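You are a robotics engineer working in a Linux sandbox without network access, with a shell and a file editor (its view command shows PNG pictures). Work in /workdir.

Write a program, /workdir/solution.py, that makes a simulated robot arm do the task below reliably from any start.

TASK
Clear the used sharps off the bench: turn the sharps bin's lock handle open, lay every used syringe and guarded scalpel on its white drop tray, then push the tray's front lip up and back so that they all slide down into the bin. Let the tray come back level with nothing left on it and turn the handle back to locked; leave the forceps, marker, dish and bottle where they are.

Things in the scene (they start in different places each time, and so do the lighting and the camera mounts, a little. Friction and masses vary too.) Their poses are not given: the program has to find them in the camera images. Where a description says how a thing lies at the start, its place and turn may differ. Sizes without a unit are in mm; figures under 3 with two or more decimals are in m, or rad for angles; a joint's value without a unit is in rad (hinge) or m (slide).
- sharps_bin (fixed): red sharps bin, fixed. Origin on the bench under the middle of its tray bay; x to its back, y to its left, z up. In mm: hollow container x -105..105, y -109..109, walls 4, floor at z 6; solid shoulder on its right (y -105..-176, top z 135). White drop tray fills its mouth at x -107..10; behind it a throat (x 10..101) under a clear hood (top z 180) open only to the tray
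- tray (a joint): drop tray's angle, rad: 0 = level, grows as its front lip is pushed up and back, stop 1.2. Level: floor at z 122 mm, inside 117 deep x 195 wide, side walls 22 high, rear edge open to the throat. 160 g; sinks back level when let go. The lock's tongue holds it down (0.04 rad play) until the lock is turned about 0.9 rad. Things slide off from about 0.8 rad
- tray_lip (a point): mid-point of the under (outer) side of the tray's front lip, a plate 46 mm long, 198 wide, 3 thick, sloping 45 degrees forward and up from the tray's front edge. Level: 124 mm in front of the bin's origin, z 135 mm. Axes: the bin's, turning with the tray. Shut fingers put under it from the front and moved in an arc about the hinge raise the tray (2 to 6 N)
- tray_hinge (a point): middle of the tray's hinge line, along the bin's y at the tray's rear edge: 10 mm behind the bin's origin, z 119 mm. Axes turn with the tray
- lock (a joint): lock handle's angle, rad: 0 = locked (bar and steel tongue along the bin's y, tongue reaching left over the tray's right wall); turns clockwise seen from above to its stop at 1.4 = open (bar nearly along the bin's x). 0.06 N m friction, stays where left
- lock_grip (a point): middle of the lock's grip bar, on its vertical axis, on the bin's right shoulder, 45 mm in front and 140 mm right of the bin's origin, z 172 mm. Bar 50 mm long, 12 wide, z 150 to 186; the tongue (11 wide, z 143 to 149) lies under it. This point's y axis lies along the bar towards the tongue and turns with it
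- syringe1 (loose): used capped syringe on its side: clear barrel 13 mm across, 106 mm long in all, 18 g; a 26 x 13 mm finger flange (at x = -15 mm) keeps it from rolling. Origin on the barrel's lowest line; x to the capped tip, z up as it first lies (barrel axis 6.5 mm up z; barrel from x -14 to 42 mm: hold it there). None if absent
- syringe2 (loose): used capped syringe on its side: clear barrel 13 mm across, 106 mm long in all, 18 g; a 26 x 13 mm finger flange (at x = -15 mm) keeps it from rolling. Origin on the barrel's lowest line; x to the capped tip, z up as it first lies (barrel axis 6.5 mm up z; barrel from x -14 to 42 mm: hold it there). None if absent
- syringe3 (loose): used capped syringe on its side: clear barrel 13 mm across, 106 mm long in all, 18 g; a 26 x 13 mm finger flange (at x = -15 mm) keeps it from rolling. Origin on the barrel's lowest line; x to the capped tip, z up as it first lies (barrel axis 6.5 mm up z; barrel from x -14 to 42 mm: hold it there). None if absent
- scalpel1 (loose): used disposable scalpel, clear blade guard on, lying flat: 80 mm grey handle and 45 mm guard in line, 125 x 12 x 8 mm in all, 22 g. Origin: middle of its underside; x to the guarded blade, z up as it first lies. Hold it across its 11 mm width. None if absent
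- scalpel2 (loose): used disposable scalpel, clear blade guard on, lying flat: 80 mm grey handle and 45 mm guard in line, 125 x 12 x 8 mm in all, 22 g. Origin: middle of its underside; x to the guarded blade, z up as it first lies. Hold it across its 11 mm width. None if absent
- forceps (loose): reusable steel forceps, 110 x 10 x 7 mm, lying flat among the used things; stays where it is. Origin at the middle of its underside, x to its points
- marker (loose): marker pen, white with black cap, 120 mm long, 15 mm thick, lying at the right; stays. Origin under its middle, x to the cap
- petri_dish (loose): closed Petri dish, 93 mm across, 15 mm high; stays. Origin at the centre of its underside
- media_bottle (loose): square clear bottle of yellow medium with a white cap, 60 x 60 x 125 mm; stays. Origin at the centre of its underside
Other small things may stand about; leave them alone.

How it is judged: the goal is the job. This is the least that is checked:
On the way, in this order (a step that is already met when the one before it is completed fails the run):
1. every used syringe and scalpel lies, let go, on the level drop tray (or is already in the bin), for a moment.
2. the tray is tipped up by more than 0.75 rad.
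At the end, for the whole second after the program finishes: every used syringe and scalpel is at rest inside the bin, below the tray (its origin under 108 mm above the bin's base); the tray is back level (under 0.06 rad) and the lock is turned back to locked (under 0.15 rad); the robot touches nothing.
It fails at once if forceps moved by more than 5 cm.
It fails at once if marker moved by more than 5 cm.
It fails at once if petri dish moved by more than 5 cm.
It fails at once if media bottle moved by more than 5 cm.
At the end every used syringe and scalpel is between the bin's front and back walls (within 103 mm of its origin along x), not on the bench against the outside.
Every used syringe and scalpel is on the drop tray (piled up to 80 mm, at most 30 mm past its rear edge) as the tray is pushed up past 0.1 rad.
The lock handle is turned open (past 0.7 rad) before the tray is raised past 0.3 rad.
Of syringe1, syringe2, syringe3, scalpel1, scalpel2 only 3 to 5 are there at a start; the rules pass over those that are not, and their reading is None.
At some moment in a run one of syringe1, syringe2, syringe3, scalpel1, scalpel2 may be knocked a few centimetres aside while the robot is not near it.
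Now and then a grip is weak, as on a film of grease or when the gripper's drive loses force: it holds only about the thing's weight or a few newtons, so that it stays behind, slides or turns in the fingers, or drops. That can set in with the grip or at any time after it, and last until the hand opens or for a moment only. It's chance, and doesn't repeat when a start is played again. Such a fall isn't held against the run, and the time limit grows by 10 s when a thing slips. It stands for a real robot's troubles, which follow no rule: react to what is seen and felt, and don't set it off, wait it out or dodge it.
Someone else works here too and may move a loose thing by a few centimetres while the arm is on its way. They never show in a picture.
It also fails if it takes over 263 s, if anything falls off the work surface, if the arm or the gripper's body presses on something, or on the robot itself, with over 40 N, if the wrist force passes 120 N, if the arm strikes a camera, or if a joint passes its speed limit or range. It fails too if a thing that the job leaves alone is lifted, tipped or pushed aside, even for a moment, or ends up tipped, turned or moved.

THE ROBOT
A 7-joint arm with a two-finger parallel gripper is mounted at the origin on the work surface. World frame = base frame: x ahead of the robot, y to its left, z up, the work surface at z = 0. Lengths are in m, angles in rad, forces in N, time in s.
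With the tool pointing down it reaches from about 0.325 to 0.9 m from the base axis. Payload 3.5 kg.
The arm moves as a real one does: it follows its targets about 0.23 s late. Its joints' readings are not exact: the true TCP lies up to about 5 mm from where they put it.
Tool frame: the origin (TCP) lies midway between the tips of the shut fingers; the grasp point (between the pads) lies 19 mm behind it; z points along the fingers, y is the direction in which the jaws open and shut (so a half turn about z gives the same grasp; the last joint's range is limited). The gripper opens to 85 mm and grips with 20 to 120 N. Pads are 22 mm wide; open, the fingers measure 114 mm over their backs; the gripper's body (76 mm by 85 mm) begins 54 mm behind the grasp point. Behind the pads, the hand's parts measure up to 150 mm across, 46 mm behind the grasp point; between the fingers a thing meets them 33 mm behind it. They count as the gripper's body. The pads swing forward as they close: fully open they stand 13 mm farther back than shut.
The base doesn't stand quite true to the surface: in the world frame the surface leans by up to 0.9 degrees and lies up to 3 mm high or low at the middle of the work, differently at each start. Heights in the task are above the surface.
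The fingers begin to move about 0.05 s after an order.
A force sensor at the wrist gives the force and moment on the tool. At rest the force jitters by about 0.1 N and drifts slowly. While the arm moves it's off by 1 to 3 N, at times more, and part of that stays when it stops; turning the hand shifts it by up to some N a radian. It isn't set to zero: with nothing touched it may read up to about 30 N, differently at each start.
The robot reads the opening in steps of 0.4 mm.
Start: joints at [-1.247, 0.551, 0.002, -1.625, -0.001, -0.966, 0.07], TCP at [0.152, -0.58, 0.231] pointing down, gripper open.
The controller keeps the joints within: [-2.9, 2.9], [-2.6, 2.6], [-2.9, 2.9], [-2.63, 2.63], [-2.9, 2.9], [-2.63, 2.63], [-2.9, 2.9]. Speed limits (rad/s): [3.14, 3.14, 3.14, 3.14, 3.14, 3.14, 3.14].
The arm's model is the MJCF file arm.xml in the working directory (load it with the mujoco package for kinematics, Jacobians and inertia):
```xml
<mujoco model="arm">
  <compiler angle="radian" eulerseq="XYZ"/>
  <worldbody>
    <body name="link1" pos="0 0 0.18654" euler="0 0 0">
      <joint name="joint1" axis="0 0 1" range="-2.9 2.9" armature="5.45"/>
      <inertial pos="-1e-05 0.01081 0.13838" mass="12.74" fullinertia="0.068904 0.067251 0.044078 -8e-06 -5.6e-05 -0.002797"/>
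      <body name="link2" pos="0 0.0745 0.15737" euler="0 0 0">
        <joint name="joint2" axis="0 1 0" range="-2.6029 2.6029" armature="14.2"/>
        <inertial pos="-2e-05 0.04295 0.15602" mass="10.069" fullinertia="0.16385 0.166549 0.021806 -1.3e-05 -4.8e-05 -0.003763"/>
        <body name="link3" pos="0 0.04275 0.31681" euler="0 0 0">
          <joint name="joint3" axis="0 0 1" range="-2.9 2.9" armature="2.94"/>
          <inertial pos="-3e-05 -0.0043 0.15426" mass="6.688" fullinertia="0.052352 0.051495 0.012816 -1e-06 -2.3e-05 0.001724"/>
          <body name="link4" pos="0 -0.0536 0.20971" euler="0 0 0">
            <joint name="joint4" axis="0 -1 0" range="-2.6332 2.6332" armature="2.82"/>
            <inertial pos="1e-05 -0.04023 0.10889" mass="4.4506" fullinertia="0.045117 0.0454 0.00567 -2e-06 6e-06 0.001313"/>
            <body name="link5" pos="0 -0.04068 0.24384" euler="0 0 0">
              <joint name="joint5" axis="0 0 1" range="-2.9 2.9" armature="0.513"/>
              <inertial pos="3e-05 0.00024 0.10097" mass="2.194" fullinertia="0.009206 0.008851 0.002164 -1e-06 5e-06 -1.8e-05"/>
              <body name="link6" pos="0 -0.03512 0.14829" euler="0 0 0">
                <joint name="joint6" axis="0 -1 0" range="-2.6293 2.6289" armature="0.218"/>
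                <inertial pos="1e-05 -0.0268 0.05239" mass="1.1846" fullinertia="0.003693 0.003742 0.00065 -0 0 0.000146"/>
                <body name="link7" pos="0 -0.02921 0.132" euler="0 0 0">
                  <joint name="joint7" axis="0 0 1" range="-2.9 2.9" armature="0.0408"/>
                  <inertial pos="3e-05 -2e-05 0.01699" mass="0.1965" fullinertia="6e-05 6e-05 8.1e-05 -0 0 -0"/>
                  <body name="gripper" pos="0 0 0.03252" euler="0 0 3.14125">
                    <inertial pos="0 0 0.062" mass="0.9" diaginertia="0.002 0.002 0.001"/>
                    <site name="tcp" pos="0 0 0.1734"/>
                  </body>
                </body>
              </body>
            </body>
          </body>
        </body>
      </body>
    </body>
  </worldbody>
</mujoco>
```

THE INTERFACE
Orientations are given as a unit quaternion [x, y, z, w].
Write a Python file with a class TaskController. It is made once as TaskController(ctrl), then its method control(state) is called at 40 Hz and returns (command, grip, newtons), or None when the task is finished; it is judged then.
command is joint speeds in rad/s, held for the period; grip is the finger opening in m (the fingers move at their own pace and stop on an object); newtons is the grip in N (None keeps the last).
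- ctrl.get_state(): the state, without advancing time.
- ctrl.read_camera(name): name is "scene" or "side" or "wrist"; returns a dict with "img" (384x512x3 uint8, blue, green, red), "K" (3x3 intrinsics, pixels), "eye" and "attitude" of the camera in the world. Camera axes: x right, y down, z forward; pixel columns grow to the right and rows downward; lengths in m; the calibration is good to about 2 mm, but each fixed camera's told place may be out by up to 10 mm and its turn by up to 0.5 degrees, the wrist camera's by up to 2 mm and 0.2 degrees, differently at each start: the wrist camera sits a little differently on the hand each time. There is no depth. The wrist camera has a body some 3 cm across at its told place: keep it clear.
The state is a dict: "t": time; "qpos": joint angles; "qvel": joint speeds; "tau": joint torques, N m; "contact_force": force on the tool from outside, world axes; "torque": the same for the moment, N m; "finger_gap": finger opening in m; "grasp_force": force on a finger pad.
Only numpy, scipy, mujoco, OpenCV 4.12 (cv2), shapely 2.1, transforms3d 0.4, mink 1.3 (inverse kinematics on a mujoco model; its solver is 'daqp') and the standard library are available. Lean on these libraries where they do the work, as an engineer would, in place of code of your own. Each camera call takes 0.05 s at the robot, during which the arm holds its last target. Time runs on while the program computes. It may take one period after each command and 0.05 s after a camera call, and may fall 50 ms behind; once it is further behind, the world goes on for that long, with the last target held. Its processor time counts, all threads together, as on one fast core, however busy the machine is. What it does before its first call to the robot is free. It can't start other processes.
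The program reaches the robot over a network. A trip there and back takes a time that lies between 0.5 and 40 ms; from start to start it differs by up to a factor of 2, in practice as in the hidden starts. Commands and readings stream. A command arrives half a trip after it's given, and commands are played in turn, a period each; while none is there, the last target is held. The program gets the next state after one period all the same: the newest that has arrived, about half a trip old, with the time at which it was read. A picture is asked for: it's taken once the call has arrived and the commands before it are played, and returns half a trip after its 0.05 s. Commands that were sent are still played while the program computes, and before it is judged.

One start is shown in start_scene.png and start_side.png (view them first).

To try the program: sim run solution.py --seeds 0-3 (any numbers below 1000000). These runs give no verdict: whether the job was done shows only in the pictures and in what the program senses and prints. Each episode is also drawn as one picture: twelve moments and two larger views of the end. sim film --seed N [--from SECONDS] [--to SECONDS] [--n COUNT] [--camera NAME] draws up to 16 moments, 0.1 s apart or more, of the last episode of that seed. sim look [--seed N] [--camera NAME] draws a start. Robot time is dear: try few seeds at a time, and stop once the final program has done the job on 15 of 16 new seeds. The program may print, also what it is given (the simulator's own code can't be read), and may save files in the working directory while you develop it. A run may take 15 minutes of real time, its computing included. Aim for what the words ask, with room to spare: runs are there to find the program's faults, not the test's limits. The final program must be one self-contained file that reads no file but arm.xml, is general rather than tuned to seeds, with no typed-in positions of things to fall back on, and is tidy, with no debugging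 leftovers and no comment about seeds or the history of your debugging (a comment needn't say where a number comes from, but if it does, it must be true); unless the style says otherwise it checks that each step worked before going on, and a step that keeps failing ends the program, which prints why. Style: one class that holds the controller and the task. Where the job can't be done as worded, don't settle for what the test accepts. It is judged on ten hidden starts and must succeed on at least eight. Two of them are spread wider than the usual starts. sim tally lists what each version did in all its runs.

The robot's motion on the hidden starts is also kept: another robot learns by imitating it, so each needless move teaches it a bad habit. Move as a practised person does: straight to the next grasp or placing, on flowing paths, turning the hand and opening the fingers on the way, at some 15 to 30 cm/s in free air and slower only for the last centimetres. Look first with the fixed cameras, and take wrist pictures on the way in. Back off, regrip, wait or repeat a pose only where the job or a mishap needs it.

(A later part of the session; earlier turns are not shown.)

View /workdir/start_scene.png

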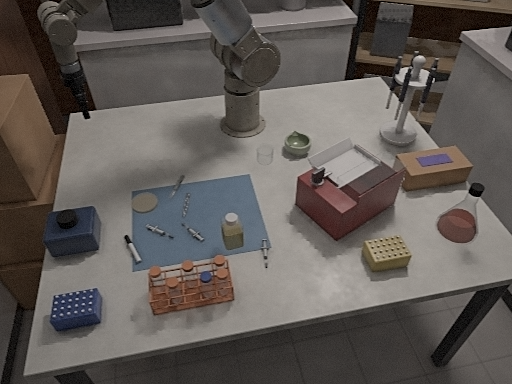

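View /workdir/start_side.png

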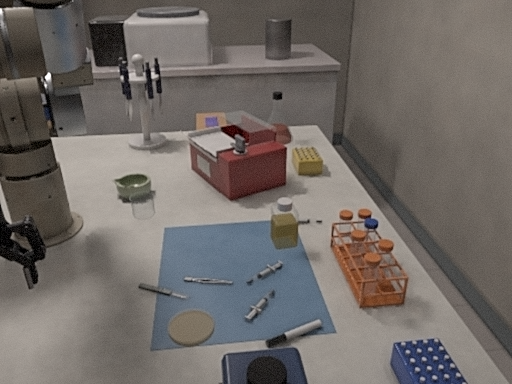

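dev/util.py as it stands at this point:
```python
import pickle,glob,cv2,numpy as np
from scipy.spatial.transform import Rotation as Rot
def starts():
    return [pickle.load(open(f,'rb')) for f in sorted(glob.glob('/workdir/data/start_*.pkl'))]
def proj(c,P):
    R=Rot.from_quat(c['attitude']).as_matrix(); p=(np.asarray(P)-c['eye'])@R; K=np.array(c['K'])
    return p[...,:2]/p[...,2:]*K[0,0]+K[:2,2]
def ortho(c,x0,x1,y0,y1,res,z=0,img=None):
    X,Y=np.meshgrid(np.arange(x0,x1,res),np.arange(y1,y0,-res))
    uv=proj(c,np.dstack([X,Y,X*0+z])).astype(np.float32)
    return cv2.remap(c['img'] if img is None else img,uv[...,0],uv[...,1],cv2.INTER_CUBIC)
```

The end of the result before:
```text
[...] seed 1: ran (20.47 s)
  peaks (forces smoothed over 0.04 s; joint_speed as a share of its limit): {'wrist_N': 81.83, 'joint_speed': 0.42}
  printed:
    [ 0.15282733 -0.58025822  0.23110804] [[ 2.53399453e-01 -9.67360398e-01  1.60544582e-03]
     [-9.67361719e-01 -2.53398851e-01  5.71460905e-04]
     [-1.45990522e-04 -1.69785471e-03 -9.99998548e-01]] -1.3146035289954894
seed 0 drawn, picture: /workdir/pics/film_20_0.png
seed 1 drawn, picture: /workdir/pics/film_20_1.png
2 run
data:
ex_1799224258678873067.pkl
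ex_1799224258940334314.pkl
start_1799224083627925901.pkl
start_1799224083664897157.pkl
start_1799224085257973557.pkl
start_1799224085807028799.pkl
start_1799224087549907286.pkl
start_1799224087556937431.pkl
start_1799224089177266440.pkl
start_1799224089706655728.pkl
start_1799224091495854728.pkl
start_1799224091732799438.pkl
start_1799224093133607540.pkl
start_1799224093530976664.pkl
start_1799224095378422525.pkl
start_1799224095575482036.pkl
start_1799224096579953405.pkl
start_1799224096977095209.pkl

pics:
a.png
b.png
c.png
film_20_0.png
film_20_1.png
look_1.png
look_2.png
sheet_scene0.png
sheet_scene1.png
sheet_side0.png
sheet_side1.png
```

```bash
cd /workdir/dev; cat > o2.py <<'E'
from util import *
import mujoco
np.set_printoptions(precision=4,suppress=True,linewidth=200)
m=mujoco.MjModel.from_xml_path('../arm.xml');d=mujoco.MjData(m)
def fk(q):
    d.qpos[:]=q; mujoco.mj_kinematics(m,d); return d.site_xpos[0].copy(), d.site_xmat[0].reshape(3,3).copy()
for k,f in enumerate(sorted(glob.glob('../data/ex_*'))):
    E=pickle.load(open(f,'rb'))
    W=[c for c in E['pics'] if c['name']=='wrist']
    print(W[0].keys())
    for c in W:
        p,R=fk(c['after']['qpos']); Rc=Rot.from_quat(c['attitude']).as_matrix()
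        print('%.3f %.3f'%(c['before']['t'],c['after']['t']),p,R.T@(c['eye']-p),Rot.from_matrix(R.T@Rc).as_rotvec())
    ims=[c['img'] for c in W]; ims+=[ims[0]*0]*(24-len(ims))
    cv2.imwrite('../pics/w%d.png'%k,np.vstack([np.hstack(ims[i*4:i*4+4]) for i in range(6)]))
    L=E['log']
    if k==0:
      for l in L[:200:4]+L[200:-190:10]+L[-190::2]:
        print('%.3f'%l['t'],l['p'][:3],fk(l['qpos'])[0]-l['p'][:3],l['contact_force'],l['finger_gap'],l['grasp_force'])
      for l in L[-20::4]: print(l['qpos']-l['qt'])
E
python o2.py
```

View /workdir/pics/w0.png

```text
dict_keys(['img', 'K', 'eye', 'attitude', 'before', 'after', 'name'])
0.000 0.158 [ 0.1521 -0.5773  0.2293] [ 0.0779  0.0156 -0.1416] [-0.2415 -0.2412  1.5558]
0.533 0.592 [ 0.1682 -0.5678  0.2321] [ 0.0797  0.0249 -0.1409] [-0.2399 -0.2453  1.5787]
0.992 1.042 [ 0.2415 -0.5156  0.2385] [ 0.0777  0.0331 -0.1406] [-0.2382 -0.2477  1.5975]
1.442 1.492 [ 0.3388 -0.4443  0.2459] [ 0.0731  0.0328 -0.1411] [-0.2375 -0.2467  1.5982]
1.892 1.950 [ 0.41   -0.3911  0.2518] [ 0.0739  0.0226 -0.1414] [-0.2399 -0.2439  1.575 ]
2.225 2.275 [ 0.421  -0.3798  0.2519] [ 0.078   0.0186 -0.1417] [-0.2406 -0.2406  1.5607]
2.550 2.608 [ 0.4263 -0.3456  0.256 ] [ 0.0788  0.0261 -0.1405] [-0.2404 -0.2434  1.5698]
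2.883 2.933 [ 0.4349 -0.2869  0.2626] [ 0.0781  0.0286 -0.1403] [-0.2399 -0.2438  1.573 ]
3.208 3.258 [ 0.4458 -0.209   0.2715] [ 0.0765  0.0312 -0.14  ] [-0.2398 -0.2444  1.5764]
3.533 3.592 [ 0.4582 -0.1211  0.2813] [ 0.0744  0.0316 -0.14  ] [-0.2398 -0.2443  1.5776]
3.867 3.917 [ 0.4676 -0.0414  0.2895] [ 0.0733  0.0294 -0.1403] [-0.24   -0.244   1.5752]
4.192 4.250 [0.4763 0.0277 0.2976] [ 0.0728  0.0274 -0.1404] [-0.2403 -0.2436  1.5729]
4.525 4.575 [0.4816 0.0682 0.3011] [ 0.0755  0.0202 -0.1414] [-0.2407 -0.2418  1.5627]
5.400 5.450 [0.483  0.0797 0.302 ] [ 0.0779  0.0157 -0.1416] [-0.2415 -0.2411  1.556 ]
7.050 7.108 [0.5232 0.1399 0.252 ] [ 0.0779  0.0157 -0.1417] [-0.2415 -0.2411  1.556 ]
7.483 7.533 [0.5211 0.1238 0.2486] [ 0.0808  0.01   -0.1425] [-0.2422 -0.24    1.5481]
7.933 7.983 [0.5109 0.0429 0.2356] [ 0.0828  0.0029 -0.1437] [-0.2429 -0.2386  1.5392]
8.383 8.442 [ 0.4962 -0.0645  0.218 ] [ 0.0812  0.0023 -0.1438] [-0.2427 -0.2385  1.539 ]
8.842 8.892 [ 0.4841 -0.139   0.2044] [ 0.0788  0.0094 -0.1428] [-0.242  -0.2397  1.5481]
9.392 9.450 [ 0.4837 -0.1697  0.1759] [ 0.078   0.0107 -0.149 ] [-0.241  -0.2402  1.5555]
9.950 10.000 [ 0.4819 -0.2141  0.1115] [ 0.0778  0.0124 -0.1463] [-0.2415 -0.2412  1.5558]
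10.825 10.875 [ 0.4831 -0.2221  0.1014] [ 0.0779  0.0157 -0.1417] [-0.2415 -0.2411  1.5559]
12.675 12.733 [ 0.4827 -0.3026  0.0513] [ 0.078   0.0157 -0.1416] [-0.2414 -0.2411  1.5558]
17.458 17.508 [ 0.2619 -0.3536  0.    ] [ 0.0779  0.0157 -0.1416] [-0.2415 -0.2411  1.5559]
19.108 19.167 [ 0.2619 -0.3535  0.0262] [ 0.0779  0.0157 -0.1416] [-0.2415 -0.2411  1.5559]
0.000 [ 0.1522 -0.5772  0.2294] [-0.0002 -0.0001 -0.    ] [  6.8181  13.2991 -22.2885] 0.08557000000000001 0.0
0.258 [ 0.1567 -0.5739  0.2297] [-0.0046 -0.0034 -0.0003] [  6.8048  13.566  -22.3107] 0.08517200000000001 0.0
0.358 [ 0.1664 -0.5667  0.2305] [-0.014  -0.0111 -0.0006] [  5.9974  13.6194 -21.9463] 0.08517200000000001 0.0
0.458 [ 0.1807 -0.5562  0.2316] [-0.0247 -0.0197 -0.0008] [  6.479   13.0833 -22.0404] 0.08517200000000001 0.0
0.617 [ 0.1987 -0.5429  0.2329] [-0.0273 -0.0227 -0.0005] [  4.9152  13.7826 -23.1688] 0.08517200000000001 0.0
0.717 [ 0.2197 -0.5275  0.2346] [-0.0359 -0.0301 -0.0006] [  5.6723  12.2875 -22.1459] 0.08517200000000001 0.0
0.817 [ 0.2428 -0.5105  0.2363] [-0.0473 -0.038  -0.0016] [  2.942   12.6803 -21.6119] 0.08517200000000001 0.0
0.917 [ 0.2672 -0.4925  0.2382] [-0.0532 -0.0428 -0.0022] [  5.1641  12.1251 -24.658 ] 0.08517200000000001 0.0
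1.067 [ 0.2923 -0.474   0.2402] [-0.0449 -0.0374 -0.0012] [  5.1492  16.0097 -22.3581] 0.08517200000000001 0.0
1.167 [ 0.3172 -0.4557  0.2421] [-0.0488 -0.0406 -0.0011] [  6.9931  13.0921 -23.2176] 0.08517200000000001 0.0
1.267 [ 0.3411 -0.4381  0.2439] [-0.0541 -0.0441 -0.0017] [  3.7729  13.278  -22.5939] 0.08517200000000001 0.0
1.367 [ 0.3632 -0.4218  0.2456] [-0.0531 -0.0442 -0.0016] [  4.7826  15.9395 -23.6862] 0.08517200000000001 0.0
1.517 [ 0.3827 -0.4074  0.2471] [-0.0384 -0.0326 -0.0009] [  5.8388  15.202  -23.0776] 0.08517200000000001 0.0
1.617 [ 0.399  -0.3955  0.2484] [-0.0358 -0.0305 -0.0007] [  4.5862  14.7173 -21.4284] 0.08517200000000001 0.0
1.717 [ 0.4111 -0.3866  0.2493] [-0.0329 -0.028  -0.    ] [  4.9014  14.7954 -22.5333] 0.08517200000000001 0.0
1.817 [ 0.4183 -0.3813  0.2499] [-0.0245 -0.0219  0.0009] [  3.9245  13.3234 -23.4004] 0.08517200000000001 0.0
1.975 [ 0.42   -0.3798  0.25  ] [-0.0079 -0.0098  0.0018] [  4.5449  11.9922 -22.3264] 0.08517200000000001 0.0
2.075 [ 0.4206 -0.3757  0.2505] [-0.003  -0.0099  0.0014] [  4.3319  12.61   -22.6918] 0.08517200000000001 0.0
2.175 [ 0.4218 -0.3665  0.2515] [-0.0023 -0.017   0.0003] [  3.2291  12.4426 -22.5095] 0.08517200000000001 0.0
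2.325 [ 0.4235 -0.3528  0.253 ] [-0.0023 -0.0233 -0.0009] [  3.9486  13.2444 -22.0355] 0.08517200000000001 0.0
2.425 [ 0.4259 -0.3351  0.2549] [-0.0031 -0.0341 -0.0015] [  3.9757  11.959  -23.0952] 0.08517200000000001 0.0
2.525 [ 0.4286 -0.3139  0.2572] [-0.0042 -0.0445 -0.0026] [  2.4117  11.3536 -22.6233] 0.08517200000000001 0.0
2.683 [ 0.4318 -0.2897  0.2598] [-0.0033 -0.0427 -0.0019] [  3.7384  13.5943 -23.4854] 0.08517200000000001 0.0
2.783 [ 0.4353 -0.2631  0.2627] [-0.0048 -0.0555 -0.003 ] [  5.0179  11.1625 -24.3411] 0.08517200000000001 0.0
2.883 [ 0.439  -0.2345  0.2658] [-0.0056 -0.0639 -0.0045] [  4.0197  10.0833 -22.1763] 0.08517200000000001 0.0
3.033 [ 0.4429 -0.2044  0.2691] [-0.0042 -0.0585 -0.0033] [  4.7673  11.9933 -19.6233] 0.08517200000000001 0.0
3.133 [ 0.4469 -0.1735  0.2724] [-0.0059 -0.0689 -0.0045] [  2.8979  11.1635 -22.522 ] 0.08517200000000001 0.0
3.283 [ 0.451  -0.1422  0.2759] [-0.0041 -0.0595 -0.0035] [  4.5714  10.5314 -22.8006] 0.08517200000000001 0.0
3.383 [ 0.4551 -0.111   0.2792] [-0.0042 -0.0653 -0.0035] [  3.1288  11.1873 -23.0012] 0.08517200000000001 0.0
3.483 [ 0.4591 -0.0804  0.2826] [-0.005  -0.0712 -0.0046] [  3.673   13.2435 -23.4415] 0.08517200000000001 0.0
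3.642 [ 0.4629 -0.051   0.2858] [-0.0025 -0.0553 -0.0028] [  1.7451  12.2987 -24.9781] 0.08517200000000001 0.0
3.742 [ 0.4665 -0.0233  0.2888] [-0.0037 -0.0613 -0.0031] [  2.7556   9.0682 -22.5856] 0.08517200000000001 0.0
3.842 [0.4698 0.0022 0.2915] [-0.0047 -0.0624 -0.004 ] [  4.606   11.7873 -21.7544] 0.08517200000000001 0.0
3.992 [0.4728 0.0249 0.294 ] [-0.0025 -0.0474 -0.0024] [  3.1737  13.913  -21.3052] 0.08517200000000001 0.0
4.092 [0.4754 0.0445 0.2961] [-0.0031 -0.0483 -0.0024] [  3.3341   8.9912 -22.0681] 0.08517200000000001 0.0
4.192 [0.4774 0.0602 0.2979] [-0.0025 -0.0439 -0.0015] [  4.5534   8.9508 -21.8164] 0.08517200000000001 0.0
4.350 [0.4789 0.0717 0.2991] [-0.0004 -0.0275  0.0002] [  3.5479  10.6817 -23.3532] 0.08517200000000001 0.0
4.450 [0.4798 0.0784 0.2998] [-0.0001 -0.0229  0.0004] [  3.7717  11.4489 -23.4514] 0.08517200000000001 0.0
4.600 [0.48 0.08 0.3 ] [ 0.0019 -0.0097  0.0012] [  3.801   11.3632 -22.4284] 0.08517200000000001 0.0
4.700 [0.48 0.08 0.3 ] [ 0.0026 -0.0044  0.0015] [  2.9431  10.0241 -22.1495] 0.08517200000000001 0.0
4.800 [0.48 0.08 0.3 ] [ 0.0027 -0.0022  0.0017] [  2.9352  10.3877 -22.7474] 0.08517200000000001 0.0
4.900 [0.48 0.08 0.3 ] [ 0.0029 -0.0013  0.0019] [  3.2857  10.3084 -22.3716] 0.08517200000000001 0.0
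5.000 [0.48 0.08 0.3 ] [ 0.003 -0.001  0.002] [  3.1768  10.33   -22.4961] 0.08517200000000001 0.0
5.100 [0.48 0.08 0.3 ] [ 0.003  -0.0007  0.002 ] [  2.9199  10.4163 -22.6536] 0.08517200000000001 0.0
5.200 [0.48 0.08 0.3 ] [ 0.003  -0.0005  0.002 ] [  2.9695  10.1969 -22.6098] 0.08517200000000001 0.0
5.300 [0.48 0.08 0.3 ] [ 0.003  -0.0004  0.002 ] [  3.1631  10.3396 -22.4961] 0.08517200000000001 0.0
5.400 [0.4801 0.0802 0.2999] [ 0.0029 -0.0005  0.0021] [  2.9559  10.5138 -22.547 ] 0.08517200000000001 0.0
5.550 [0.4826 0.0839 0.2967] [ 0.0004 -0.0042  0.0053] [  3.0802  10.3144 -22.1445] 0.08517200000000001 0.0
5.650 [0.4877 0.0916 0.2904] [-0.0045 -0.0114  0.0113] [  2.5425  10.1532 -21.7928] 0.08517200000000001 0.0
5.750 [0.4944 0.1017 0.2819] [-0.0089 -0.0184  0.0174] [  3.1524   9.3174 -21.4233] 0.08517200000000001 0.0
5.850 [0.5019 0.1128 0.2727] [-0.012  -0.0231  0.0212] [  3.2367   9.6159 -22.303 ] 0.08517200000000001 0.0
6.100 [0.5174 0.1361 0.2533] [-0.0114 -0.0219  0.0195] [  3.7333  11.1215 -21.6482] 0.08517200000000001 0.0
6.350 [0.52 0.14 0.25] [-0.0006 -0.005   0.0053] [  2.9194  10.5175 -22.0466] 0.08517200000000001 0.0
6.600 [0.52 0.14 0.25] [ 0.0028 -0.0005  0.0028] [  2.9601  10.303  -22.3639] 0.08517200000000001 0.0
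6.850 [0.52 0.14 0.25] [ 0.0032 -0.0002  0.0023] [  3.2802  10.4759 -22.2202] 0.08517200000000001 0.0
7.158 [0.5197 0.1381 0.2497] [0.0035 0.0017 0.0023] [  3.0299  10.7091 -22.203 ] 0.08517200000000001 0.0
7.408 [0.5157 0.109  0.2446] [0.0073 0.0271 0.0062] [  2.7451  11.9062 -21.9677] 0.050944 0.0
7.708 [0.5082 0.0546 0.2353] [0.0101 0.0462 0.01  ] [  2.886   12.975  -22.3861] 0.035024 0.0
8.008 [ 0.4991 -0.0118  0.2238] [0.011  0.0484 0.0108] [  2.4246   9.7839 -23.168 ] 0.035024 0.0
8.258 [ 0.4901 -0.0768  0.2126] [0.0123 0.058  0.0129] [  4.5596  10.0961 -22.6094] 0.035024 0.0
8.567 [ 0.4831 -0.1272  0.2039] [0.0089 0.0373 0.0094] [  4.0318  10.4625 -23.9284] 0.035024 0.0
8.817 [ 0.48   -0.1498  0.2   ] [0.0056 0.0199 0.0062] [  3.4368  11.5381 -23.9171] 0.035024 0.0
9.117 [ 0.48   -0.159   0.1871] [0.0032 0.0083 0.0146] [  2.9834  11.3256 -21.7401] 0.035024 0.0
9.367 [ 0.48   -0.1824  0.1537] [0.0041 0.0196 0.0323] [  3.2361  11.9689 -21.8689] 0.035024 0.0
9.675 [ 0.48   -0.207   0.1185] [0.0036 0.0197 0.0324] [  4.8046  10.9745 -20.6092] 0.035024 0.0
9.925 [ 0.48   -0.2199  0.1002] [0.0021 0.0108 0.0187] [  2.9269  12.2673 -23.7131] 0.035024 0.0
10.225 [ 0.48 -0.22  0.1 ] [ 0.0029 -0.0009  0.0029] [  2.8071  11.943  -22.3563] 0.035024 0.0
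10.475 [ 0.48 -0.22  0.1 ] [ 0.0034 -0.0018  0.0021] [  3.6148  11.6531 -22.2321] 0.035024 0.0
10.725 [ 0.48 -0.22  0.1 ] [ 0.0031 -0.0021  0.0015] [  3.4944  11.5279 -22.232 ] 0.035024 0.0
11.025 [ 0.48   -0.2265  0.0959] [0.0031 0.0043 0.0054] [  3.5297  11.5334 -21.9263] 0.035024 0.0
11.275 [ 0.48   -0.2511  0.0806] [0.0035 0.0201 0.0155] [  2.5436  11.8245 -21.143 ] 0.035024 0.0
11.525 [ 0.48   -0.2801  0.0624] [0.0033 0.0251 0.0184] [  2.5362  10.0678 -24.1241] 0.035024 0.0
11.775 [ 0.48   -0.2987  0.0508] [0.0028 0.016  0.0123] [  2.7424   8.2396 -21.3997] 0.035024 0.0
12.025 [ 0.48 -0.3   0.05] [0.0022 0.0005 0.0021] [  3.3622   8.3578 -22.9291] 0.035024 0.0
12.275 [ 0.48 -0.3   0.05] [ 0.0028 -0.0021  0.0013] [  3.1905   9.5637 -22.4322] 0.035024 0.0
12.525 [ 0.48 -0.3   0.05] [ 0.0029 -0.0023  0.0013] [  3.1942   9.5295 -22.3262] 0.035024 0.0
12.833 [ 0.4757 -0.301   0.0506] [ 0.0071 -0.0017  0.0008] [  3.3217   9.4207 -22.1441] 0.035024 0.0
13.083 [ 0.4456 -0.3078  0.0547] [ 0.03    0.0034 -0.0028] [  5.1838   9.5828 -22.0489] 0.035024 0.0
13.333 [ 0.3972 -0.3188  0.0613] [ 0.0482  0.007  -0.0049] [  4.4732   9.8987 -22.4243] 0.035024 0.0
13.583 [ 0.3428 -0.3312  0.0687] [ 0.055   0.0077 -0.0055] [  3.0766  11.1392 -22.6628] 0.035024 0.0
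13.833 [ 0.2944 -0.3422  0.0753] [ 0.0498  0.0059 -0.0045] [  1.8939  10.3742 -22.1248] 0.035024 0.0
14.083 [ 0.2643 -0.349   0.0794] [ 0.0327  0.0018 -0.002 ] [  3.8693  13.8862 -19.5385] 0.035024 0.0
14.308 [ 0.26   -0.35    0.0756] [ 0.0102 -0.0032  0.0055] [  4.3221  13.9045 -21.6206] 0.035024 0.0
14.358 [ 0.26   -0.35    0.0706] [ 0.0073 -0.0039  0.0109] [  4.6165  12.8523 -22.2361] 0.035024 0.0
14.408 [ 0.26   -0.35    0.0644] [ 0.0056 -0.0044  0.0169] [  5.6797  12.66   -21.9351] 0.035024 0.0
14.458 [ 0.26   -0.35    0.0574] [ 0.0047 -0.0049  0.0229] [  5.1257  13.0995 -21.9527] 0.035024 0.0
14.508 [ 0.26 -0.35  0.05] [ 0.0042 -0.0051  0.028 ] [  5.353   13.3651 -20.3764] 0.035024 0.0
14.558 [ 0.26   -0.35    0.0426] [ 0.0038 -0.005   0.0314] [  5.8094  13.1537 -21.781 ] 0.035024 0.0
14.608 [ 0.26   -0.35    0.0356] [ 0.0033 -0.0048  0.0329] [  5.4073  12.6393 -21.3445] 0.035024 0.0
14.658 [ 0.26   -0.35    0.0294] [ 0.0029 -0.0044  0.0327] [  4.3286  12.904  -22.1101] 0.035024 0.0
14.708 [ 0.26   -0.35    0.0244] [ 0.0024 -0.0041  0.0307] [  5.1091  13.207  -22.0876] 0.035024 0.0
14.758 [ 0.26   -0.35    0.0212] [ 0.0021 -0.0038  0.0269] [  4.8892  13.4027 -21.6631] 0.035024 0.0
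14.808 [ 0.26 -0.35  0.02] [ 0.0019 -0.0037  0.0213] [  5.6808  14.2899 -21.3396] 0.035024 0.0
14.858 [ 0.26 -0.35  0.02] [ 0.0017 -0.0034  0.0151] [  4.3404  12.6816 -23.8588] 0.035024 0.0
14.908 [ 0.26 -0.35  0.02] [ 0.0014 -0.0031  0.0098] [  4.2565  12.3429 -23.7756] 0.035024 0.0
14.958 [ 0.26 -0.35  0.02] [ 0.0012 -0.0029  0.0061] [  4.7462  13.0624 -22.3064] 0.035024 0.0
15.008 [ 0.26 -0.35  0.02] [ 0.0012 -0.003   0.0038] [  4.7429  12.8236 -23.1764] 0.035024 0.0
15.058 [ 0.26 -0.35  0.02] [ 0.0014 -0.0032  0.0027] [  5.0513  13.4418 -22.081 ] 0.035024 0.0
15.108 [ 0.26 -0.35  0.02] [ 0.0017 -0.0036  0.0022] [  5.0975  13.6038 -22.0333] 0.035024 0.0
15.158 [ 0.26 -0.35  0.02] [ 0.002  -0.0038  0.002 ] [  4.8522  13.4703 -22.3448] 0.035024 0.0
15.208 [ 0.26 -0.35  0.02] [ 0.0022 -0.0039  0.0019] [  5.1448  13.1307 -22.1804] 0.035024 0.0
15.258 [ 0.26 -0.35  0.02] [ 0.0023 -0.004   0.0017] [  5.1806  13.1923 -22.2676] 0.035024 0.0
15.308 [ 0.26 -0.35  0.02] [ 0.0023 -0.004   0.0016] [  5.0564  13.2241 -22.3322] 0.035024 0.0
15.358 [ 0.26 -0.35  0.02] [ 0.0022 -0.0039  0.0014] [  5.3752  13.028  -22.3864] 0.035024 0.0
15.408 [ 0.26 -0.35  0.02] [ 0.0022 -0.0038  0.0013] [  5.2936  13.0047 -21.9893] 0.035024 0.0
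15.458 [ 0.26  -0.35   0.019] [ 0.0021 -0.0038  0.0021] [  5.3944  13.4381 -22.0755] 0.035024 0.0
15.508 [ 0.26  -0.35   0.018] [ 0.0021 -0.0037  0.003 ] [  5.1649  13.1324 -22.3402] 0.035024 0.0
15.558 [ 0.26  -0.35   0.017] [ 0.0021 -0.0037  0.0039] [  5.1568  12.8924 -22.1963] 0.035024 0.0
15.608 [ 0.26  -0.35   0.016] [ 0.0021 -0.0038  0.0046] [  5.583   13.0422 -22.1276] 0.035024 0.0
15.658 [ 0.26  -0.35   0.015] [ 0.0021 -0.0038  0.005 ] [  6.072   12.9265 -22.5072] 0.035024 0.0
15.708 [ 0.26  -0.35   0.014] [ 0.002  -0.0037  0.0052] [  5.8211  13.3147 -21.7442] 0.035024 0.0
15.758 [ 0.26  -0.35   0.013] [ 0.002  -0.0036  0.0053] [  6.0425  13.3188 -22.283 ] 0.035024 0.0
15.808 [ 0.26  -0.35   0.012] [ 0.0019 -0.0036  0.0053] [  5.2953  13.3614 -22.1244] 0.035024 0.0
15.858 [ 0.26  -0.35   0.011] [ 0.0019 -0.0035  0.0053] [  5.4886  13.4914 -22.5434] 0.035024 0.0
15.908 [ 0.26 -0.35  0.01] [ 0.0019 -0.0035  0.0053] [  5.6515  13.7909 -22.6938] 0.035024 0.0
15.958 [ 0.26  -0.35   0.009] [ 0.0019 -0.0035  0.0053] [  5.4496  13.6146 -22.5106] 0.035024 0.0
16.008 [ 0.26  -0.35   0.008] [ 0.0019 -0.0035  0.0053] [  4.9729  13.4084 -21.7893] 0.035024 0.0
16.058 [ 0.26  -0.35   0.007] [ 0.0019 -0.0035  0.0053] [  5.7947  13.0083 -22.1086] 0.035024 0.0
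16.108 [ 0.26  -0.35   0.006] [ 0.0019 -0.0035  0.0053] [  5.4075  13.3022 -21.9674] 0.035024 0.0
16.158 [ 0.26  -0.35   0.005] [ 0.0019 -0.0035  0.0054] [  5.2992  13.2475 -22.2135] 0.035024 0.0
16.208 [ 0.26  -0.35   0.004] [ 0.0019 -0.0035  0.0054] [  5.4846  12.7481 -22.6171] 0.035024 0.0
16.258 [ 0.26  -0.35   0.003] [ 0.0019 -0.0035  0.0054] [  5.4853  13.023  -22.3743] 0.035024 0.0
16.308 [ 0.26  -0.35   0.002] [ 0.0019 -0.0035  0.0054] [  5.2895  12.7863 -22.1466] 0.035024 0.0
16.358 [ 0.26  -0.35   0.001] [ 0.002  -0.0035  0.0054] [  5.5378  12.733  -22.3788] 0.035024 0.0
16.408 [ 0.26 -0.35  0.  ] [ 0.002  -0.0035  0.0054] [  4.7969  12.8353 -21.9886] 0.035024 0.0
16.458 [ 0.26  -0.35  -0.001] [ 0.002  -0.0035  0.0054] [  5.0589  12.9924 -21.9901] 0.035024 0.0
16.508 [ 0.26  -0.35  -0.002] [ 0.0019 -0.0036  0.0054] [  5.5311  13.6508 -22.0256] 0.035024 0.0
16.558 [ 0.26  -0.35  -0.003] [ 0.0019 -0.0036  0.0054] [  5.0562  13.0964 -22.4384] 0.035024 0.0
16.608 [ 0.26  -0.35  -0.004] [ 0.0019 -0.0036  0.0054] [  5.3987  13.2494 -22.3434] 0.035024 0.0
16.658 [ 0.26   -0.35   -0.0045] [ 0.0019 -0.0036  0.0049] [  5.6335  14.0242 -14.7745] 0.035024 3.8725351545184594
16.708 [ 0.26   -0.35   -0.0045] [ 0.0019 -0.0036  0.0048] [ 6.5849 16.902  -1.5727] 0.035024 10.045577099081129
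16.758 [ 0.26   -0.35   -0.0045] [ 0.0019 -0.0036  0.0046] [ 6.5808 21.0747 26.2824] 0.035024 24.230993622913957
16.808 [ 0.26   -0.35   -0.0045] [ 0.0019 -0.0036  0.0046] [ 7.1076 23.7894 40.2989] 0.035024 31.318530638236552
16.858 [ 0.26   -0.35   -0.0045] [ 0.0019 -0.0036  0.0045] [ 7.2002 24.3924 44.8215] 0.035024 33.53690605144948
16.908 [ 0.26   -0.35   -0.0045] [ 0.0019 -0.0036  0.0045] [ 7.416  25.4171 48.0175] 0.035024 35.12635124847293
16.958 [ 0.26   -0.35   -0.0045] [ 0.0019 -0.0036  0.0045] [ 6.9972 25.7355 50.375 ] 0.035024 36.319257728755474
17.008 [ 0.26   -0.35   -0.0045] [ 0.0019 -0.0037  0.0045] [ 7.3045 26.1596 51.9868] 0.035024 37.11796732619405
17.058 [ 0.26   -0.35   -0.0045] [ 0.0019 -0.0036  0.0045] [ 7.1605 26.3601 52.8735] 0.035024 37.50258643180132
17.108 [ 0.26   -0.35   -0.0045] [ 0.0019 -0.0036  0.0045] [ 7.2165 26.6262 53.5416] 0.035024 37.820918653160334
17.158 [ 0.26   -0.35   -0.0045] [ 0.0019 -0.0036  0.0045] [ 7.1015 26.5931 53.757 ] 0.035024 37.96392506919801
17.208 [ 0.26   -0.35   -0.0045] [ 0.0019 -0.0037  0.0045] [ 7.2883 26.7018 53.8982] 0.035024 38.08657865971327
17.258 [ 0.26   -0.35   -0.0045] [ 0.0019 -0.0037  0.0045] [ 7.1898 26.7154 54.1221] 0.035024 38.139296332374215
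17.308 [ 0.26   -0.35   -0.0045] [ 0.0019 -0.0037  0.0045] [ 7.1017 26.7227 54.0937] 0.035024 38.19136384874582
17.358 [ 0.26   -0.35   -0.0045] [ 0.0019 -0.0037  0.0045] [ 7.0947 26.6599 54.1982] 0.035024 38.20463293232024
17.408 [ 0.26   -0.35   -0.0045] [ 0.0019 -0.0037  0.0045] [ 7.2877 26.7779 54.1909] 0.035024 38.226062720641494
17.458 [ 0.26   -0.35   -0.0043] [ 0.0019 -0.0037  0.0044] [ 7.147  26.8026 54.2098] 0.035024 38.23656851425767
17.558 [ 0.26   -0.35   -0.0032] [ 0.0019 -0.0037  0.0032] [ 7.0982 26.6664 54.2348] 0.035024 38.24215111322701
17.608 [ 0.26   -0.35   -0.0011] [ 0.0019 -0.0036  0.0011] [ 7.0842 26.8776 54.2813] 0.035024 38.24799838475883
17.658 [ 0.26   -0.35    0.0017] [ 0.0019 -0.0036 -0.0017] [ 7.1328 26.7817 54.2431] 0.035024 38.239604188129306
17.708 [ 0.26  -0.35   0.005] [ 0.0019 -0.0036 -0.005 ] [ 6.5048 25.6203 47.5232] 0.035024 34.90618175826967
17.758 [ 0.26   -0.35    0.0086] [ 0.0019 -0.0036 -0.0085] [ 6.0031 21.7581 24.8305] 0.035024 23.605802999809384
17.808 [ 0.26   -0.35    0.0124] [ 0.0019 -0.0036 -0.012 ] [ 5.2509 15.8549 -8.8605] 0.035024 6.784461170900613
17.858 [ 0.26  -0.35   0.016] [ 0.0019 -0.0035 -0.015 ] [  5.5961  13.7537 -23.3499] 0.035024 0.0
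17.908 [ 0.26   -0.35    0.0193] [ 0.0016 -0.0032 -0.0161] [  5.3573  14.1901 -23.08  ] 0.035024 0.0
17.958 [ 0.26   -0.35    0.0221] [ 0.0015 -0.0031 -0.0158] [  4.6127  14.8185 -21.3406] 0.035024 0.0
18.008 [ 0.26   -0.35    0.0242] [ 0.0015 -0.0031 -0.0145] [  4.6233  13.9085 -23.0779] 0.035024 0.0
18.058 [ 0.26   -0.35    0.0253] [ 0.0014 -0.0032 -0.0119] [  4.7105  13.4262 -22.2498] 0.035024 0.0
18.108 [ 0.26   -0.35    0.0255] [ 0.0017 -0.0033 -0.0086] [  4.8549  13.4363 -22.4595] 0.035024 0.0
18.158 [ 0.26   -0.35    0.0255] [ 0.0018 -0.0035 -0.0055] [  4.8531  12.9353 -22.9384] 0.035024 0.0
18.208 [ 0.26   -0.35    0.0255] [ 0.002  -0.0038 -0.0031] [  4.5896  12.6243 -22.6405] 0.029054000000000003 0.0
18.258 [ 0.26   -0.35    0.0255] [ 0.0022 -0.0038 -0.0015] [  5.1729  13.0221 -22.4335] 0.02189 0.0
18.308 [ 0.26   -0.35    0.0255] [ 0.0021 -0.0038 -0.0006] [  5.5287  13.0514 -22.008 ] 0.014328 0.0
18.358 [ 0.26   -0.35    0.0255] [ 0.0019 -0.0036 -0.0002] [  5.3309  13.0826 -21.8363] 0.006766 0.0
18.408 [ 0.26   -0.35    0.0255] [ 0.0018 -0.0034 -0.0001] [  5.2649  13.1705 -22.0738] 0.000398 0.0
18.458 [ 0.26   -0.35    0.0255] [ 0.0017 -0.0033  0.    ] [  5.2502  13.1224 -22.3434] 0.0 0.0
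18.508 [ 0.26   -0.35    0.0255] [ 0.0017 -0.0033  0.0001] [  5.2412  13.235  -22.2837] 0.0 0.0
18.558 [ 0.26   -0.35    0.0255] [ 0.0017 -0.0033  0.0002] [  5.0906  13.198  -21.9643] 0.0 0.0
18.608 [ 0.26   -0.35    0.0255] [ 0.0017 -0.0033  0.0003] [  5.2609  13.2942 -22.2767] 0.0 0.0
18.658 [ 0.26   -0.35    0.0255] [ 0.0017 -0.0034  0.0004] [  5.4349  13.2098 -22.511 ] 0.0 0.0
18.708 [ 0.26   -0.35    0.0255] [ 0.0018 -0.0034  0.0004] [  5.3765  13.354  -22.1997] 0.0 0.0
18.758 [ 0.26   -0.35    0.0255] [ 0.0018 -0.0034  0.0005] [  5.2716  13.2669 -22.1908] 0.0 0.0
18.808 [ 0.26   -0.35    0.0255] [ 0.0018 -0.0034  0.0005] [  5.4116  13.4567 -22.2246] 0.0 0.0
18.858 [ 0.26   -0.35    0.0255] [ 0.0018 -0.0035  0.0006] [  5.3136  13.4618 -22.3292] 0.0 0.0
18.908 [ 0.26   -0.35    0.0255] [ 0.0018 -0.0035  0.0006] [  5.4569  13.2097 -22.3183] 0.0 0.0
18.958 [ 0.26   -0.35    0.0255] [ 0.0019 -0.0035  0.0006] [  5.35    13.2115 -22.2974] 0.0 0.0
19.008 [ 0.26   -0.35    0.0255] [ 0.0019 -0.0035  0.0007] [  5.2981  13.1469 -22.4748] 0.0 0.0
19.058 [ 0.26   -0.35    0.0255] [ 0.0019 -0.0035  0.0007] [  5.2883  13.1292 -22.2668] 0.0 0.0
[-0.0002  0.0009 -0.0014  0.0054 -0.0013  0.0003  0.    ]
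[-0.0002  0.0006 -0.0014  0.0055 -0.0012  0.0001  0.    ]
[-0.0002  0.0003 -0.0014  0.0055 -0.0012  0.0001 -0.    ]
[-0.0002  0.0002 -0.0014  0.0055 -0.0012  0.     -0.    ]
[-0.0002  0.0001 -0.0014  0.0055 -0.0012 -0.     -0.    ]
dict_keys(['img', 'K', 'eye', 'attitude', 'before', 'after', 'name'])
0.000 0.167 [ 0.1529 -0.5803  0.2311] [ 0.0779  0.0156 -0.1416] [-0.2415 -0.2412  1.5558]
0.542 0.600 [ 0.1673 -0.5691  0.2323] [ 0.0797  0.0234 -0.1412] [-0.2396 -0.2443  1.5751]
1.000 1.058 [ 0.2408 -0.515   0.2381] [ 0.0778  0.0331 -0.1407] [-0.2381 -0.2477  1.5975]
1.458 1.525 [ 0.3393 -0.4416  0.2452] [ 0.0723  0.0355 -0.1409] [-0.2369 -0.2481  1.605 ]
1.925 1.983 [ 0.4072 -0.3898  0.2502] [ 0.0739  0.0229 -0.1414] [-0.2398 -0.2439  1.5755]
2.258 2.317 [ 0.4187 -0.3778  0.2501] [ 0.078   0.0186 -0.1418] [-0.2405 -0.2405  1.5607]
2.592 2.650 [ 0.4236 -0.3451  0.2541] [ 0.0787  0.0244 -0.1407] [-0.2404 -0.243   1.5676]
2.925 2.983 [ 0.4324 -0.2851  0.2608] [ 0.0781  0.0286 -0.1403] [-0.2398 -0.2438  1.5731]
3.258 3.325 [ 0.4434 -0.205   0.27  ] [ 0.0762  0.0336 -0.1398] [-0.2394 -0.245   1.5798]
3.600 3.658 [ 0.4549 -0.1223  0.2793] [ 0.0746  0.0311 -0.1401] [-0.2397 -0.2444  1.577 ]
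3.933 3.992 [ 0.4645 -0.041   0.2877] [ 0.0733  0.0293 -0.1402] [-0.2399 -0.2442  1.5752]
4.267 4.325 [0.4731 0.0261 0.2957] [ 0.0736  0.0256 -0.1406] [-0.2404 -0.2433  1.5703]
4.600 4.658 [0.4787 0.0679 0.2993] [ 0.0754  0.0202 -0.1414] [-0.2407 -0.2418  1.5626]
5.483 5.550 [0.4801 0.079  0.3002] [ 0.0779  0.0157 -0.1416] [-0.2415 -0.2411  1.556 ]
7.150 7.208 [0.5202 0.1391 0.2503] [ 0.0779  0.0157 -0.1417] [-0.2415 -0.2411  1.556 ]
7.583 7.642 [0.5181 0.1231 0.2469] [ 0.0808  0.01   -0.1425] [-0.2423 -0.2399  1.5481]
8.042 8.100 [0.5077 0.0424 0.234 ] [ 0.0828  0.003  -0.1437] [-0.243  -0.2385  1.5392]
8.500 8.558 [ 0.4931 -0.0623  0.2168] [ 0.0812  0.0024 -0.1438] [-0.2429 -0.2383  1.539 ]
8.958 9.025 [ 0.4807 -0.139   0.2027] [ 0.0789  0.0085 -0.143 ] [-0.2422 -0.2395  1.547 ]
9.525 9.583 [ 0.4804 -0.1679  0.1755] [ 0.078   0.0115 -0.1479] [-0.2411 -0.2403  1.5556]
10.083 10.142 [ 0.4786 -0.2128  0.1103] [ 0.0778  0.0125 -0.1463] [-0.2415 -0.2411  1.5559]
10.967 11.033 [ 0.4798 -0.2207  0.1002] [ 0.0779  0.0157 -0.1417] [-0.2415 -0.2411  1.5559]
12.833 12.892 [ 0.4795 -0.3008  0.0502] [ 0.0779  0.0157 -0.1416] [-0.2415 -0.2411  1.5559]
17.442 17.508 [ 0.2593 -0.3507  0.0033] [ 0.0779  0.0157 -0.1416] [-0.2415 -0.2411  1.5559]
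19.108 19.167 [ 0.2594 -0.3505  0.0292] [ 0.0779  0.0157 -0.1416] [-0.2415 -0.2411  1.5559]
```

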